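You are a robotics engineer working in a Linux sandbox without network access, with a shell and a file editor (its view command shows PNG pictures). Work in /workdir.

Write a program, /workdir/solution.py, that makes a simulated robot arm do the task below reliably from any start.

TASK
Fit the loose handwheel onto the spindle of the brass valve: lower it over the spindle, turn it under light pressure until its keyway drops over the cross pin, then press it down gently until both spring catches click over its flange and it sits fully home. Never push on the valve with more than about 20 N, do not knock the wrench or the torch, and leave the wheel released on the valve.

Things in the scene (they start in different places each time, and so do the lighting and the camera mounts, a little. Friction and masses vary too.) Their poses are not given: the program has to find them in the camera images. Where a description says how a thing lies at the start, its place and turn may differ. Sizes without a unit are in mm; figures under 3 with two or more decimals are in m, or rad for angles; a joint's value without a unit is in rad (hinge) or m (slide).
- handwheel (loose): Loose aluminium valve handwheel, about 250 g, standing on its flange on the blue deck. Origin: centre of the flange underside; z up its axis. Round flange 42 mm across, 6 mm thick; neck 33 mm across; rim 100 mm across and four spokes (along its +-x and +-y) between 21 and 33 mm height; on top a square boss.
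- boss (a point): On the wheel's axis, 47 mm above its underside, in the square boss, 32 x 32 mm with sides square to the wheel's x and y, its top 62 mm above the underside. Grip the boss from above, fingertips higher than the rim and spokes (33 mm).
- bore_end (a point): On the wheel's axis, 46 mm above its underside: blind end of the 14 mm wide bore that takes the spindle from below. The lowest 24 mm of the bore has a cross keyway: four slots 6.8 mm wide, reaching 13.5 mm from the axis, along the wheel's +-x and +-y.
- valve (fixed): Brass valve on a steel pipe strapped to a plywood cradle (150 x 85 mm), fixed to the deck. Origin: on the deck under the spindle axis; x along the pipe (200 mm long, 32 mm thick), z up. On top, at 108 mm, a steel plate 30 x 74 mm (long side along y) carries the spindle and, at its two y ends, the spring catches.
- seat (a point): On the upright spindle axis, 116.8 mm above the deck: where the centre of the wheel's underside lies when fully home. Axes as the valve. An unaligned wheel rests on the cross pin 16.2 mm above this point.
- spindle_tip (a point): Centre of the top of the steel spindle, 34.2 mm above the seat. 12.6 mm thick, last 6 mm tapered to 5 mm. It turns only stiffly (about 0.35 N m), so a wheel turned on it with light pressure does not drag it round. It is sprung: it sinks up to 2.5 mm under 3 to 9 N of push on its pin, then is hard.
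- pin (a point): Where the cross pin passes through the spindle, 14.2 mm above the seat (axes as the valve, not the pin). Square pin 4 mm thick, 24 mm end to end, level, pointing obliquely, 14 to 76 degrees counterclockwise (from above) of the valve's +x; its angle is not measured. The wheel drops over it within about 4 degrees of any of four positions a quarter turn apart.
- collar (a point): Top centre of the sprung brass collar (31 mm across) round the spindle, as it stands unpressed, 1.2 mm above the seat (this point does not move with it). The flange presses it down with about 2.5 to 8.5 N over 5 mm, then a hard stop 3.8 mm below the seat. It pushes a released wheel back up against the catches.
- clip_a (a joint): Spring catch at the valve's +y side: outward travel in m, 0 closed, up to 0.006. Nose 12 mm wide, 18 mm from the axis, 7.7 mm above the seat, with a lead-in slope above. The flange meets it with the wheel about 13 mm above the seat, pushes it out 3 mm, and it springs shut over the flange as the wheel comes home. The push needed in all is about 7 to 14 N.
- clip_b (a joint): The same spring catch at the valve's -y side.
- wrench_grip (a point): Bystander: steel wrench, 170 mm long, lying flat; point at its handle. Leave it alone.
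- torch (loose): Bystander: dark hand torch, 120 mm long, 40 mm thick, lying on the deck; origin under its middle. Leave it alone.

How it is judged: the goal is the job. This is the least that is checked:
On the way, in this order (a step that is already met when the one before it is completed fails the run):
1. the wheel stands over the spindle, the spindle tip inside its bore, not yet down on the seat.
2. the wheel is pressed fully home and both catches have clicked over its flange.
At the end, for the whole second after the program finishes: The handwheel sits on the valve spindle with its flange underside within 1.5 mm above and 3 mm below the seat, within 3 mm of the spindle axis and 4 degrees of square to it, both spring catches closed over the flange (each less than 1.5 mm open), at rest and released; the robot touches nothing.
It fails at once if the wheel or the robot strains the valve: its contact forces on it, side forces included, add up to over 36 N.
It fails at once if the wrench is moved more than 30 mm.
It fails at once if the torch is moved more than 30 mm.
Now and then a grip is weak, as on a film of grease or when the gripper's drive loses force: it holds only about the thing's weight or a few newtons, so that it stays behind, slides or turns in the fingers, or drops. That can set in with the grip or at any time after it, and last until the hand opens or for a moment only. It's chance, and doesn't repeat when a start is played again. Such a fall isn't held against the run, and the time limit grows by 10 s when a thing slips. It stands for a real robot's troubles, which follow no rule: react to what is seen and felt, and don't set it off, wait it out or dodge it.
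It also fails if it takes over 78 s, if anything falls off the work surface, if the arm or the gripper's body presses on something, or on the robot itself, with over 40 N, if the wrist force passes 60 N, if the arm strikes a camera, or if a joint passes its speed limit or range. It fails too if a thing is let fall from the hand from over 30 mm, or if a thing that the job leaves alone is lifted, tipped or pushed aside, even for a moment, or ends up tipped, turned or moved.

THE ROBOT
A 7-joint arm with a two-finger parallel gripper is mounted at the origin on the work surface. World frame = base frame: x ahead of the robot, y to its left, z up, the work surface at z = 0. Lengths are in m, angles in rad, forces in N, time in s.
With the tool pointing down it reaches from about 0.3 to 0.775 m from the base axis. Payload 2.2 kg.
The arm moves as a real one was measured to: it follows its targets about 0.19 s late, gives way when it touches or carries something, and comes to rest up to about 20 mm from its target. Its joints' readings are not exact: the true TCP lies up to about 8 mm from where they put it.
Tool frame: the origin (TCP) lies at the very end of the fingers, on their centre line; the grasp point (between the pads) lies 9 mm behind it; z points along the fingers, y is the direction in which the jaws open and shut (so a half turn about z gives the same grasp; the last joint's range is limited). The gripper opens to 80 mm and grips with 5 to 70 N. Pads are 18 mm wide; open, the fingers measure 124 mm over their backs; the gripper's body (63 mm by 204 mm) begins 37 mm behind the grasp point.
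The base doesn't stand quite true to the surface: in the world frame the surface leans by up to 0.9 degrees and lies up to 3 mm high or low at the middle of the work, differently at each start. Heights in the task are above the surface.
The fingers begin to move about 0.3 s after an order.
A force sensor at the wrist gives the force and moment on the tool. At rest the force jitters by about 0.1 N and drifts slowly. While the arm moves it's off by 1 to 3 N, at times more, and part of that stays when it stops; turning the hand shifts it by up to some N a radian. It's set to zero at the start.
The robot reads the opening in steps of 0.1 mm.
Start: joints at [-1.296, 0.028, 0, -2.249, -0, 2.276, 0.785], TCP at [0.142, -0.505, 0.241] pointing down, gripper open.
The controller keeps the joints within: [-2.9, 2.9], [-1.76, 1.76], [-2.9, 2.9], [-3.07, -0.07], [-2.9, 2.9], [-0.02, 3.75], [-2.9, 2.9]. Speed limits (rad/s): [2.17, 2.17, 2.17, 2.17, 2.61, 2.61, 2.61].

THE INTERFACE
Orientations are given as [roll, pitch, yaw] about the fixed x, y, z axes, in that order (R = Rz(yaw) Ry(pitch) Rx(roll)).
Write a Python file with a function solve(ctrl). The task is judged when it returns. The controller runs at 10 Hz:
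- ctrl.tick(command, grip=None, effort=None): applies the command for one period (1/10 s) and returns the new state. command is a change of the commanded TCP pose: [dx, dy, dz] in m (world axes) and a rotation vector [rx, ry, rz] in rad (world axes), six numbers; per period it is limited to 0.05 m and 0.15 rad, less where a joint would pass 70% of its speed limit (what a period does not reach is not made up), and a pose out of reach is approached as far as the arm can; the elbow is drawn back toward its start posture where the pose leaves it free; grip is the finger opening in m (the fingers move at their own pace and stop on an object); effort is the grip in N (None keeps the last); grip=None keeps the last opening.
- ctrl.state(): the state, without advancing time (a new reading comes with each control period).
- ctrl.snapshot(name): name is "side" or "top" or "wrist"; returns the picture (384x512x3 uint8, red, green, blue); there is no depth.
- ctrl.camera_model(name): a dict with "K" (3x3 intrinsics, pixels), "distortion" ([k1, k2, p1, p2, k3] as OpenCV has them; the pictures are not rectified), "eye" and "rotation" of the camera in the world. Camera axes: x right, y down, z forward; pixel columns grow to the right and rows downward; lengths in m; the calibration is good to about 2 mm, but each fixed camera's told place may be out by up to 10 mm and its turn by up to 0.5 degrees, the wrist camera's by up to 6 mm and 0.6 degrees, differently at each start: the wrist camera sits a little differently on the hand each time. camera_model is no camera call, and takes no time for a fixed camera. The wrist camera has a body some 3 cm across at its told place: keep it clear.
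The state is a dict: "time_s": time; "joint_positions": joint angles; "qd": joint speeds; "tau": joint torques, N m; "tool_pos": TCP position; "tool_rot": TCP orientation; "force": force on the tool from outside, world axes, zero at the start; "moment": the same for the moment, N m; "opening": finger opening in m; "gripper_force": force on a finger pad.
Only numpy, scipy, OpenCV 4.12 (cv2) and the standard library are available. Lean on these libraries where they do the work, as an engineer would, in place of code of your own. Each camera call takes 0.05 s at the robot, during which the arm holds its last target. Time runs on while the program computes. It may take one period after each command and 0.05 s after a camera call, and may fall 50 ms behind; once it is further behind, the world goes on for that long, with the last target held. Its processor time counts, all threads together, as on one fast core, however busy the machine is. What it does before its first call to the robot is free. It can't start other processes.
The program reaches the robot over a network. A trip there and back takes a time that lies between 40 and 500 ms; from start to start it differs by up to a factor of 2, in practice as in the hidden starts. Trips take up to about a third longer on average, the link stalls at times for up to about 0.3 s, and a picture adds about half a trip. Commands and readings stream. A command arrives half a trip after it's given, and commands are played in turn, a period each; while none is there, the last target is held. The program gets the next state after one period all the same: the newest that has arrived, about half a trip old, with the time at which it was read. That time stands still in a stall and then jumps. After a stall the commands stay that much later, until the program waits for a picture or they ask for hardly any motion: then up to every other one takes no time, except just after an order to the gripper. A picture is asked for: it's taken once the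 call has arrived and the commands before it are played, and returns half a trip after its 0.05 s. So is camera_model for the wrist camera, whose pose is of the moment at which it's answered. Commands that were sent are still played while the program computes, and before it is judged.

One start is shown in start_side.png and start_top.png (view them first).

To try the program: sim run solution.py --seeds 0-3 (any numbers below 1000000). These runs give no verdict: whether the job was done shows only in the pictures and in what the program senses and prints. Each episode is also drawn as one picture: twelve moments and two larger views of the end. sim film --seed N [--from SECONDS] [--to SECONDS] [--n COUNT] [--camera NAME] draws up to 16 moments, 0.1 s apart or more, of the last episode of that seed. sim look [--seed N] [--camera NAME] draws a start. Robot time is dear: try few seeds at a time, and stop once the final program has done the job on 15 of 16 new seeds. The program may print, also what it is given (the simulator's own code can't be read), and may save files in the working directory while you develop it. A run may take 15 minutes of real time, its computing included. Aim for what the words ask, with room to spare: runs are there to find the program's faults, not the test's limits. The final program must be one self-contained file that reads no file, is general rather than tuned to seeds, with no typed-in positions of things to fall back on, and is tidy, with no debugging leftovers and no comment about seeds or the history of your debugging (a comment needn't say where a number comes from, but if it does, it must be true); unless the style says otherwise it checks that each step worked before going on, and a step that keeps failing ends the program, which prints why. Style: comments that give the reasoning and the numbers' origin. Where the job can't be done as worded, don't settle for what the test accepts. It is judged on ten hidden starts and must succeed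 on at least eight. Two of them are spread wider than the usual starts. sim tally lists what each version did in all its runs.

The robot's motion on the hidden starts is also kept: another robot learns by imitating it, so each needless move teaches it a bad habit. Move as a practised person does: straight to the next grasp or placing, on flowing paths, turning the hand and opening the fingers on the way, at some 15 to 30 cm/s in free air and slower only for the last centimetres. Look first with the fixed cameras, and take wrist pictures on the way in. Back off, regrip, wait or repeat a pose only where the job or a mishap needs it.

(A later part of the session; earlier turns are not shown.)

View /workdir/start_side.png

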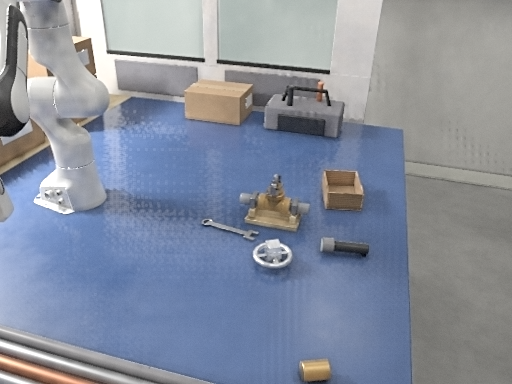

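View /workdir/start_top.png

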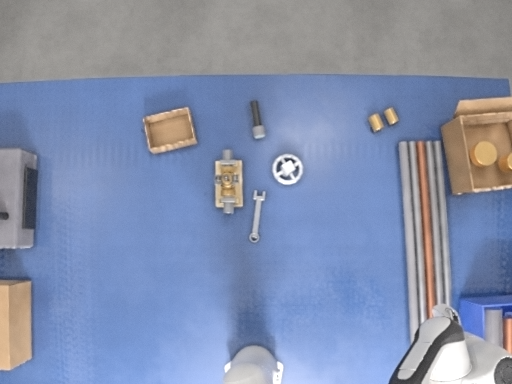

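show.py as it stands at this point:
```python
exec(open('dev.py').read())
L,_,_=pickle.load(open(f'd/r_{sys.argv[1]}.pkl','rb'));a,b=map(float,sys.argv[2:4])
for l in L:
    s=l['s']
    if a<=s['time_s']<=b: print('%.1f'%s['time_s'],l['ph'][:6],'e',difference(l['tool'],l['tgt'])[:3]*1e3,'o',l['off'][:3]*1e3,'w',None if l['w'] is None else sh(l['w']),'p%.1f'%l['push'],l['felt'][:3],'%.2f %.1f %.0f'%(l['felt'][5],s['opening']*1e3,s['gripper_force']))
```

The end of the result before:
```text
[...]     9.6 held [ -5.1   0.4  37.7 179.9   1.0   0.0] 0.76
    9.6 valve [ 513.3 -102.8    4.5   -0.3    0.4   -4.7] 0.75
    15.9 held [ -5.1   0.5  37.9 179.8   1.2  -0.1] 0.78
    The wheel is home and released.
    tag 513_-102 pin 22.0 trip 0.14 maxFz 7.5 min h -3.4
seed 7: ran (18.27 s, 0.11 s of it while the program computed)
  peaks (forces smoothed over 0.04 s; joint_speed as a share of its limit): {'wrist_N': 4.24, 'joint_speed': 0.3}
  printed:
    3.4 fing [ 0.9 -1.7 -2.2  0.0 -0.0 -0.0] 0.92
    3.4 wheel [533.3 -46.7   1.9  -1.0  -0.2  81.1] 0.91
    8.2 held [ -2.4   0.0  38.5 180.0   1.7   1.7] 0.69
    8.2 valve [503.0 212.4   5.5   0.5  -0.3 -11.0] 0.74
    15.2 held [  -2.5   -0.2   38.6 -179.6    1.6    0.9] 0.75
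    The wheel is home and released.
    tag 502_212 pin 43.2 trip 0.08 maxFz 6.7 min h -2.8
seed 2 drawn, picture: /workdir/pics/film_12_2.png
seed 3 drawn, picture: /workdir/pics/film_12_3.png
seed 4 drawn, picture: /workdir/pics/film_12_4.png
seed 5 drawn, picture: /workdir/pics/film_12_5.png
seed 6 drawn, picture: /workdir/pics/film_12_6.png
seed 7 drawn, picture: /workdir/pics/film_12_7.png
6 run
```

```bash
cd /workdir; python3 show.py 410_-275 3.9 6.9 | cut -c1-80; python3 show.py 522_35 3.3 6.2| cut -c1-80; python3 show.py 410_-275 11.8 18.3; cat > ov.py <<'E'
exec(open('dev.py').read())
out=[]
for tag in sys.argv[1:]:
    _,P,lens=pickle.load(open(f'd/r_{tag}.pkl','rb'));row=[]
    for n,im,cam,T,R,q in P:
        if n!='held':continue
        p=Picture(im,lens,cam);a=cv2.resize(im[...,::-1],None,fx=3,fy=3,interpolation=cv2.INTER_CUBIC)
        for u in p.outline(HELD_WHEEL,R)[1]: cv2.circle(a,(u*3+1.5).astype(int),1,(0,0,255),-1)
        row.append(a[450:,400:1400])
    out.append(np.hstack([row[0],row[-1]]))
cv2.imwrite('d/m.png',np.vstack(out))
E
python3 ov.py 410_-275 526_133 522_35
```

View /workdir/d/m.png

```text
3.9 reach_ e [ -9.6 -18.5   6.6] o [ 1.2  1.5 -0.6] w None p0.0 [0.6 1.2 0.2] -0
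4.0 reach_ e [-6.8 -8.5  5.0] o [ 1.2  1.5 -0.6] w None p0.0 [ 1.0  0.7 -0.4] 0.
4.1 reach_ e [-4.6 -1.5  3.7] o [ 1.2  1.5 -0.6] w None p0.0 [-0.2  0.8 -0.0] -0
4.2 reach_ e [-2.7  2.0  2.7] o [ 1.2  1.5 -0.6] w None p0.0 [-0.2  1.0  0.2] -0
4.7 grip_w e [0.8 2.0 3.5] o [ 1.0  1.1 -0.9] w None p0.0 [-0.0  0.5  0.3] 0.00 
4.8 grip_w e [ 0.8  2.9 10.8] o [ 0.8  0.7 -1.1] w None p0.0 [ 0.2  0.8 -0.1] -0
4.9 grip_w e [ 0.8  4.0 22.4] o [ 0.7  0.6 -1.2] w None p0.0 [0.0 0.6 0.0] 0.00 
5.0 grip_w e [ 1.0  4.3 36.8] o [ 0.7  0.6 -1.3] w None p0.0 [0.2 0.5 0.0] 0.00 
5.1 grip_w e [ 0.8  4.1 51.1] o [ 0.7  0.6 -1.5] w None p0.0 [0.3 0.0 0.2] -0.00
5.2 grip_w e [ 0.2  3.6 62.0] o [ 0.7  0.6 -1.6] w None p0.0 [-0.0  0.1  0.2] -0
5.3 grip_w e [-0.7  2.8 68.4] o [ 0.7  0.6 -1.7] w None p0.0 [-0.1  1.0 -0.5] 0.
5.4 grip_w e [-1.5  1.9 69.8] o [ 0.7  0.6 -1.8] w None p0.0 [-0.7  1.5  0.2] -0
5.5 grip_w e [-2.1  0.8 66.3] o [ 0.7  0.6 -1.8] w None p0.0 [-1.3  0.5  0.1] -0
5.6 grip_w e [-2.3 -0.3 58.3] o [ 0.7  0.6 -1.9] w None p0.0 [-0.5  0.9  0.3] -0
5.7 grip_w e [-2.7 -1.1 46.2] o [ 0.7  0.6 -2.0] w None p0.0 [ 1.1  0.2 -0.0] -0
5.8 grip_w e [-3.7 -1.7 30.6] o [ 0.8  0.6 -2.1] w None p0.0 [ 0.2  0.5 -1.2] -0
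5.9 grip_w e [-4.3 -1.8 15.7] o [ 0.9  0.7 -2.2] w None p0.0 [ 0.3 -0.4 -0.2] -0
6.0 grip_w e [-4.2 -1.5  4.8] o [ 1.1  0.8 -2.4] w None p0.0 [-0.2  0.4 -0.8] 0.
6.1 grip_w e [-3.7 -1.1 -1.4] o [ 1.8  1.0 -2.0] w None p0.0 [-0.0  0.5 -0.7] 0.
6.2 grip_w e [-2.7 -0.9 -3.4] o [ 2.3  1.1 -1.2] w None p0.0 [ 0.0  0.5 -0.4] 0.
6.3 grip_w e [-1.6 -0.7 -3.0] o [ 2.3  1.1 -0.7] w None p0.0 [ 0.1  0.6 -0.2] 0.
6.4 grip_w e [-0.5 -0.5 -2.6] o [ 2.1  1.2 -0.5] w None p0.0 [-0.1  0.3 -0.2] -0
6.5 grip_w e [ 0.4 -0.5 -2.4] o [ 2.0  1.2 -0.3] w None p0.0 [-0.2  0.4  0.1] -0
6.6 grip_w e [ 1.0 -0.3 -2.4] o [1.8 1.3 0.1] w None p0.0 [-0.1  0.3 -0.4] -0.01
6.7 grip_w e [ 1.4  0.2 -2.5] o [1.6 1.2 0.5] w None p0.0 [ 0.3  0.4 -0.3] -0.00
6.8 grip_w e [ 1.7  0.8 -2.3] o [1.3 1.0 0.8] w None p0.0 [ 1.0  0.7 -1.2] -0.00
3.4 reach_ e [-10.3  -1.2   3.3] o [-0.1 -0.2 -0.3] w None p0.0 [0.1 0.2 0.4] 0.
3.5 reach_ e [-4.7  1.7  1.8] o [-0.1 -0.2 -0.3] w None p0.0 [-0.6 -0.1 -0.0] 0.
4.0 grip_w e [-0.1 -0.6  2.9] o [-0.2  0.0 -0.4] w None p0.0 [-0.3 -0.3  0.2] 0.
4.1 grip_w e [-1.0  0.4 10.4] o [-0.2  0.2 -0.5] w None p0.0 [-0.3 -0.4  0.1] 0.
4.2 grip_w e [-2.3  1.7 22.1] o [-0.3  0.3 -0.5] w None p0.0 [-0.2 -0.2  0.2] 0.
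4.3 grip_w e [-4.0  2.5 37.0] o [-0.3  0.5 -0.5] w None p0.0 [-0.1 -0.2  0.6] 0.
4.4 grip_w e [-6.0  3.1 52.3] o [-0.2  0.6 -0.5] w None p0.0 [-0.1 -0.4  1.0] 0.
4.5 grip_w e [-7.0  3.2 65.2] o [-0.2  0.7 -0.5] w None p0.0 [-0.5  0.3  0.7] 0.
4.6 grip_w e [-6.5  2.9 73.3] o [-0.2  0.7 -0.5] w None p0.0 [ 0.1 -0.2  1.0] -0
4.7 grip_w e [-5.5  2.1 75.4] o [-0.1  0.7 -0.5] w None p0.0 [-0.0 -0.1  0.1] 0.
4.8 grip_w e [-4.7  1.0 71.7] o [-0.1  0.7 -0.5] w None p0.0 [-1.4 -0.8  0.3] -0
4.9 grip_w e [-4.4 -0.0 62.7] o [-0.1  0.7 -0.5] w None p0.0 [-1.1  0.9 -0.5] 0.
5.0 grip_w e [-4.7 -0.6 49.6] o [-0.1  0.7 -0.5] w None p0.0 [-0.8 -0.1 -0.4] 0.
5.1 grip_w e [-5.4 -0.8 33.4] o [-0.1  0.8 -0.5] w None p0.0 [-0.3  1.0 -0.5] 0.
5.2 grip_w e [-5.7 -0.8 18.0] o [-0.0  0.8 -0.4] w None p0.0 [ 0.1 -0.7  0.1] 0.
5.3 grip_w e [-5.6 -0.7  6.5] o [ 0.1  0.8 -0.3] w None p0.0 [ 0.0 -0.4 -0.7] 0.
5.4 grip_w e [-5.0 -0.5 -0.3] o [ 0.4  0.8 -0.2] w None p0.0 [-0.1  0.1 -1.1] 0.
5.5 grip_w e [-4.2 -0.5 -2.8] o [1.2 0.9 0.4] w None p0.0 [-0.2 -0.6 -0.8] 0.00 
5.6 grip_w e [-3.0 -0.4 -2.3] o [1.6 1.0 0.7] w None p0.0 [ 0.3 -0.2 -0.3] 0.00 
5.7 grip_w e [-1.9 -0.3 -1.6] o [1.7 1.0 0.8] w None p0.0 [-0.0 -0.4  0.1] 0.00 
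5.8 grip_w e [-1.3 -0.2 -1.2] o [1.6 1.0 0.9] w None p0.0 [-0.1 -0.4  0.3] 0.01 
5.9 grip_w e [-0.9 -0.1 -1.0] o [1.6 0.9 0.8] w None p0.0 [-0.2 -0.3  0.2] 0.01 
6.0 grip_w e [-0.4  0.1 -0.7] o [1.6 0.9 0.9] w None p0.0 [-0.3 -0.2  0.2] 0.01 
6.1 grip_w e [ 0.2  0.3 -0.5] o [1.5 0.8 1.0] w None p0.0 [ 1.0 -0.1 -0.5] 0.00 
6.2 grip_w e [ 0.4  0.4 -0.5] o [1.5 0.8 1.0] w None p0.0 [-0.8 -0.4  1.2] 0.02 
11.8 lower_ e [-6.2  4.4 11.3] o [ 2.2 -0.8 -1.6] w [-7.6  3.4 50.5  0.8 -0.6 35.2] p0.0 [ 0.4  0.5 -2.4] 0.01 32.3 60
11.9 lower_ e [-2.4  3.6  4.6] o [ 2.4 -1.2 -1.9] w [-3.7  3.5 43.7  0.8 -0.3 38.1] p0.0 [ 0.3  1.1 -3.1] 0.02 32.3 60
12.0 lower_ e [-0.8  2.9 -0.3] o [ 2.5 -1.7 -1.6] w [-2.0  3.1 38.9  0.9 -0.1 39.7] p0.0 [-0.3  0.8 -3.2] 0.01 32.3 60
12.1 lower_ e [-0.2  2.2 -2.4] o [ 2.4 -2.0 -1.0] w [-1.3  2.6 36.8  0.9  0.0 40.2] p0.0 [-0.4  1.0 -3.7] 0.00 32.3 60
12.2 lower_ e [ 0.3  1.9 -2.4] o [ 2.3 -2.1 -0.5] w [-0.7  2.4 36.8  0.9 -0.0 40.3] p0.0 [-0.2  0.8 -3.2] -0.00 32.3 60
12.3 lower_ e [ 0.9  1.8 -1.9] o [ 2.1 -2.3 -0.4] w [-0.0  2.5 37.3  0.9 -0.1 40.4] p0.0 [-0.2  0.9 -3.1] -0.01 32.3 60
12.4 lower_ e [ 1.6  1.8 -1.7] o [ 1.8 -2.6 -0.3] w [ 0.7  2.6 37.5  0.8 -0.1 40.4] p0.0 [-0.5  1.1 -3.0] -0.01 32.3 60
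12.5 lower_ e [ 2.2  1.6 -1.5] o [ 1.4 -2.8 -0.1] w [ 1.5  2.6 37.7  0.6 -0.2 40.4] p0.0 [-0.3  0.7 -3.0] -0.00 32.3 60
12.6 lower_ e [ 2.6  1.2 -1.3] o [ 1.0 -3.0  0.1] w [ 2.1  2.3 37.9  0.5 -0.3 40.5] p0.0 [-0.5  0.6 -3.3] -0.01 32.3 60
12.7 lower_ e [ 2.8  0.6 -1.1] o [ 0.6 -3.0  0.3] w [ 2.5  1.7 38.1  0.4 -0.3 40.5] p0.0 [-0.4  0.7 -2.8] 0.00 32.3 60
12.8 lower_ e [ 2.8  0.0 -0.7] o [ 0.2 -2.9  0.3] w [ 2.7  1.1 38.4  0.2 -0.3 40.6] p0.0 [-0.5  1.0 -2.9] -0.00 32.3 60
12.9 lower_ e [ 2.7 -0.5 -0.2] o [-0.1 -2.8  0.2] w [ 2.8  0.5 39.0  0.1 -0.3 40.6] p0.0 [-0.4  1.0 -3.2] -0.01 32.3 60
13.0 lower_ e [ 2.4 -0.8  0.3] o [-0.4 -2.6  0.1] w [ 2.6  0.0 39.5  0.1 -0.3 40.7] p0.0 [-0.3  1.1 -3.2] -0.01 32.3 60
13.1 lower_ e [ 2.0 -0.9  0.6] o [-0.7 -2.5  0.0] w [ 2.3 -0.2 39.8  0.0 -0.2 40.8] p0.0 [-0.1  0.8 -3.0] -0.00 32.3 60
13.2 lower_ e [ 1.6 -0.8  0.8] o [-0.8 -2.4 -0.1] w [ 1.9 -0.3 39.9 -0.0 -0.2 40.9] p0.0 [-0.4  0.9 -3.2] 0.00 32.3 60
13.3 lower_ e [ 1.2 -0.7  0.8] o [-1.0 -2.3 -0.2] w [ 1.5 -0.3 39.9 -0.0 -0.2 40.9] p0.0 [-0.5  1.1 -3.1] -0.00 32.3 60
13.4 lower_ e [ 0.9 -0.5  1.3] o [-1.0 -2.3 -0.3] w [ 1.0 -0.2 39.9 -0.0 -0.1 41.0] p0.0 [-0.1 -0.1 -0.1] 0.00 32.3 60
13.5 lower_ e [ 0.6 -0.2  2.8] o [-1.1 -2.2 -0.4] w [ 0.7 -0.1 39.7 -0.0 -0.1 41.0] p0.0 [-0.1  0.1  0.2] -0.01 32.3 60
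13.6 lower_ e [ 0.3 -0.1  5.1] o [-1.1 -2.2 -0.4] w [ 0.4 -0.0 39.6 -0.0 -0.1 41.0] p0.0 [-0.2 -0.1 -0.0] 0.00 32.3 60
13.7 lower_ e [0.1 0.1 8.0] o [-1.1 -2.3 -0.5] w [ 0.1  0.0 39.3  0.0 -0.1 41.1] p0.0 [-0.2 -0.1  0.1] 0.00 32.3 60
13.8 lower_ e [-0.3  0.4 10.9] o [-1.0 -2.3 -0.7] w [-0.3  0.2 38.6  0.0 -0.1 41.1] p0.0 [ 0.0 -0.0  0.3] -0.00 32.3 60
13.9 lower_ e [-0.9  0.7 13.3] o [-0.9 -2.4 -1.1] w [-0.9  0.3 37.4 -0.0 -0.1 41.1] p0.0 [-0.1  0.1  0.3] -0.00 32.3 60
14.0 lower_ e [-1.3  0.8 14.3] o [-0.8 -2.4 -1.4] w [-1.4  0.3 35.2 -0.0 -0.1 41.0] p0.0 [-0.5 -0.4  0.2] -0.00 32.3 60
14.1 lower_ e [-1.7  0.8 13.7] o [-0.7 -2.5 -1.8] w [-1.7  0.1 32.1 -0.1 -0.1 41.0] p0.0 [ 0.5 -0.0  0.4] 0.00 32.3 60
14.2 lower_ e [-1.9  0.6 11.5] o [-0.5 -2.5 -2.1] w [-1.9 -0.1 28.3 -0.1 -0.1 41.0] p0.0 [ 0.1 -0.0  0.6] 0.00 32.3 60
14.3 lower_ e [-1.0 -0.0  9.2] o [-0.4 -2.5 -2.5] w [-0.7 -0.5 25.3 -0.3 -0.2 41.0] p0.0 [0.9 0.7 0.2] -0.01 32.3 60
14.4 lean e [-0.7  0.2  6.0] o [-0.4 -2.5 -2.5] w [-0.5 -0.1 22.2 -0.2 -0.1 41.1] p1.2 [ 0.7 -0.1  0.2] 0.00 32.3 60
14.5 lean e [-0.6  0.2  2.8] o [-0.4 -2.5 -2.5] w [-0.5 -0.1 19.0 -0.2 -0.1 41.1] p2.4 [ 0.5  0.1 -0.1] 0.00 32.3 60
14.6 lean e [-0.6  0.2  0.5] o [-0.4 -2.5 -2.5] w [-0.5 -0.0 16.7 -0.1 -0.0 41.1] p3.6 [0.7 0.4 0.3] 0.00 32.3 60
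14.7 lean e [-0.6  0.3 -1.2] o [-0.4 -2.5 -2.5] w [-0.6  0.0 15.0 -0.0  0.0 41.1] p4.8 [1.0 0.4 0.9] 0.00 32.3 60
14.8 lean e [-0.5  0.3 -0.6] o [-0.4 -2.5 -2.5] w [-0.5  0.1 14.3 -0.0  0.0 41.1] p5.0 [0.3 0.3 2.6] 0.00 32.3 60
14.9 lean e [-0.5  0.3 -0.0] o [-0.4 -2.5 -2.5] w [-0.6  0.1 14.3 -0.0  0.0 41.1] p5.0 [0.2 0.4 3.1] 0.00 32.3 60
15.0 lean e [-0.5  0.3 -0.3] o [-0.4 -2.5 -2.5] w [-0.6  0.1 14.0 -0.0  0.0 41.1] p5.0 [0.3 0.4 3.7] 0.00 32.3 60
15.1 lean e [-0.5  0.3 -0.5] o [-0.4 -2.5 -2.5] w [-0.5  0.1 13.5 -0.0  0.0 41.1] p5.4 [-0.3  0.8  4.5] -0.00 32.3 60
15.2 lean e [-0.5  0.3 -0.2] o [-0.4 -2.5 -2.5] w [-0.5  0.1 13.3 -0.0  0.0 41.1] p5.4 [-0.1  0.7  5.0] -0.01 32.3 60
15.3 lean e [-0.5  0.3 -0.0] o [-0.4 -2.5 -2.5] w [-0.5  0.1 13.3  0.0  0.0 41.1] p5.4 [-0.1  0.7  5.1] -0.00 32.3 60
15.4 turn_u e [-0.4  0.1 -0.1] o [-0.4 -2.5 -2.5] w [-0.5  0.1 13.2  0.0 -0.0 41.1] p5.4 [-0.2  0.6  5.4] 0.00 32.3 60
15.5 turn_u e [-0.3 -0.0 -0.1] o [-0.4 -2.5 -2.5] w [-0.5  0.1 13.1  0.0 -0.0 41.1] p5.4 [-0.5  1.0  5.7] -0.00 32.3 60
15.6 turn_u e [-0.2 -0.1 -0.1] o [-0.4 -2.5 -2.5] w [-0.5  0.2 13.0  0.0 -0.0 41.1] p5.4 [-0.6  0.7  6.0] 0.00 32.3 60
15.7 turn_u e [-0.1 -0.3 -0.0] o [-0.4 -2.5 -2.5] w [-0.4  0.1 13.0  0.0 -0.0 41.6] p5.4 [-0.2  0.7  5.8] -0.01 32.3 60
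15.8 turn_u e [ 0.1 -0.5 -0.0] o [-0.4 -2.5 -2.5] w [-0.2  0.0 13.0  0.0 -0.1 42.6] p5.4 [-0.2  1.0  5.7] -0.01 32.3 60
15.9 turn_u e [ 0.3 -0.6 -0.0] o [-0.4 -2.5 -2.5] w [-0.0 -0.0 12.9  0.0 -0.1 43.9] p5.4 [0.1 1.2 5.9] -0.01 32.3 60
16.0 turn_u e [ 0.4 -0.7 -0.0] o [-0.4 -2.5 -2.5] w [ 0.2 -0.1 12.9  0.0 -0.1 45.2] p5.4 [-0.1  0.4  6.0] -0.01 32.3 60
16.1 turn_u e [ 0.6 -0.7 -0.1] o [-0.4 -2.5 -2.5] w [ 0.4 -0.1 12.8  0.0 -0.2 46.5] p5.4 [-0.5  0.7  5.9] -0.01 32.3 60
16.2 turn_u e [ 0.9 -0.8 -0.1] o [-0.4 -2.5 -2.5] w [ 0.6 -0.0 12.8  0.0 -0.2 47.9] p5.4 [0.3 0.5 5.7] -0.01 32.3 60
16.3 turn_u e [ 1.0 -0.8 -0.1] o [-0.4 -2.5 -2.5] w [ 0.8  0.0 12.7  0.0 -0.2 49.2] p5.4 [0.1 0.7 6.2] -0.01 32.3 60
16.4 turn_u e [ 0.2 -0.1 -1.2] o [-0.4 -2.5 -2.5] w [-0.2  0.4 11.5  0.1 -0.2 50.6] p5.4 [0.6 0.7 1.3] -0.01 32.3 60
16.5 press_ e [-0.1  0.4 -1.6] o [-0.4 -2.5 -2.5] w [-0.4  0.7  9.9  0.1 -0.2 52.0] p5.4 [ 1.1 -0.4  2.6] -0.00 32.3 60
16.6 press_ e [-0.2  0.5 -0.3] o [-0.4 -2.5 -2.5] w [-0.4  0.6  9.6  0.1 -0.2 53.2] p5.2 [0.8 0.2 2.2] -0.00 32.3 60
16.7 press_ e [-0.2  0.5 -0.1] o [-0.4 -2.5 -2.5] w [-0.4  0.6  9.5  0.1 -0.2 53.7] p5.8 [ 0.8 -0.0  2.6] -0.01 32.3 60
16.8 press_ e [-0.2  0.5 -0.5] o [-0.4 -2.5 -2.5] w [-0.3  0.7  9.0  0.1 -0.1 54.0] p6.4 [ 0.7 -0.1  3.3] 0.01 32.3 60
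16.9 press_ e [-0.1  0.5 -1.0] o [-0.4 -2.5 -2.5] w [-0.3  0.6  7.9  0.1 -0.1 54.1] p6.8 [ 0.7 -0.1  4.3] -0.00 32.3 60
17.0 press_ e [-0.1  0.4 -1.0] o [-0.4 -2.5 -2.5] w [-0.3  0.6  6.9  0.1 -0.1 54.1] p7.0 [0.7 0.3 4.0] -0.00 32.3 60
17.1 press_ e [-0.1  0.5 -0.7] o [-0.4 -2.5 -2.5] w [-0.3  0.6  6.2  0.1 -0.1 54.1] p7.1 [0.8 0.3 3.0] 0.00 32.3 60
17.2 press_ e [-0.2  0.7 -1.5] o [-0.4 -2.5 -2.5] w [-0.5  0.9  4.7  0.2 -0.1 54.1] p7.4 [1.0 0.3 1.4] -0.01 32.3 60
17.3 press_ e [-0.1  0.9 -2.6] o [-0.4 -2.5 -2.5] w [-0.5  1.1  2.0  0.2 -0.0 54.2] p7.3 [ 1.4 -0.0  1.6] 0.00 32.3 60
17.4 press_ e [-0.2  1.0 -3.2] o [-0.4 -2.5 -2.5] w [-0.7  1.2 -1.1  0.3 -0.0 54.2] p6.5 [1.6 0.6 1.3] 0.01 32.3 60
17.5 press_ e [-0.0  1.0 -1.3] o [-0.4 -2.5 -2.5] w [-0.5  1.3 -2.5  0.3 -0.0 54.2] p5.5 [0.2 0.7 4.6] 0.00 32.3 60
17.6 press_ e [-0.0  0.9  0.0] o [-0.4 -2.5 -2.5] w [-0.4  1.2 -2.5  0.3 -0.0 54.2] p5.4 [0.1 0.8 5.1] 0.00 32.3 60
18.0 releas e [ 0.1  0.5 -0.2] o [-0.4 -2.5 -2.5] w [-0.4  1.3 -0.8  0.1  0.5 53.5] p3.6 [-0.4  0.9  5.6] 0.01 32.3 60
18.1 releas e [ 0.1  0.5 -0.2] o [-0.4 -2.5 -2.5] w [-0.4  1.3 -0.9  0.1  0.5 53.5] p1.8 [-0.3  0.9  5.5] 0.00 32.3 60
18.2 releas e [ 0.1  0.5 -0.2] o [-0.4 -2.5 -2.5] w [-0.4  1.3 -0.8  0.1  0.5 53.5] p0.0 [-0.5  0.9  5.6] 0.01 32.3 60
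```

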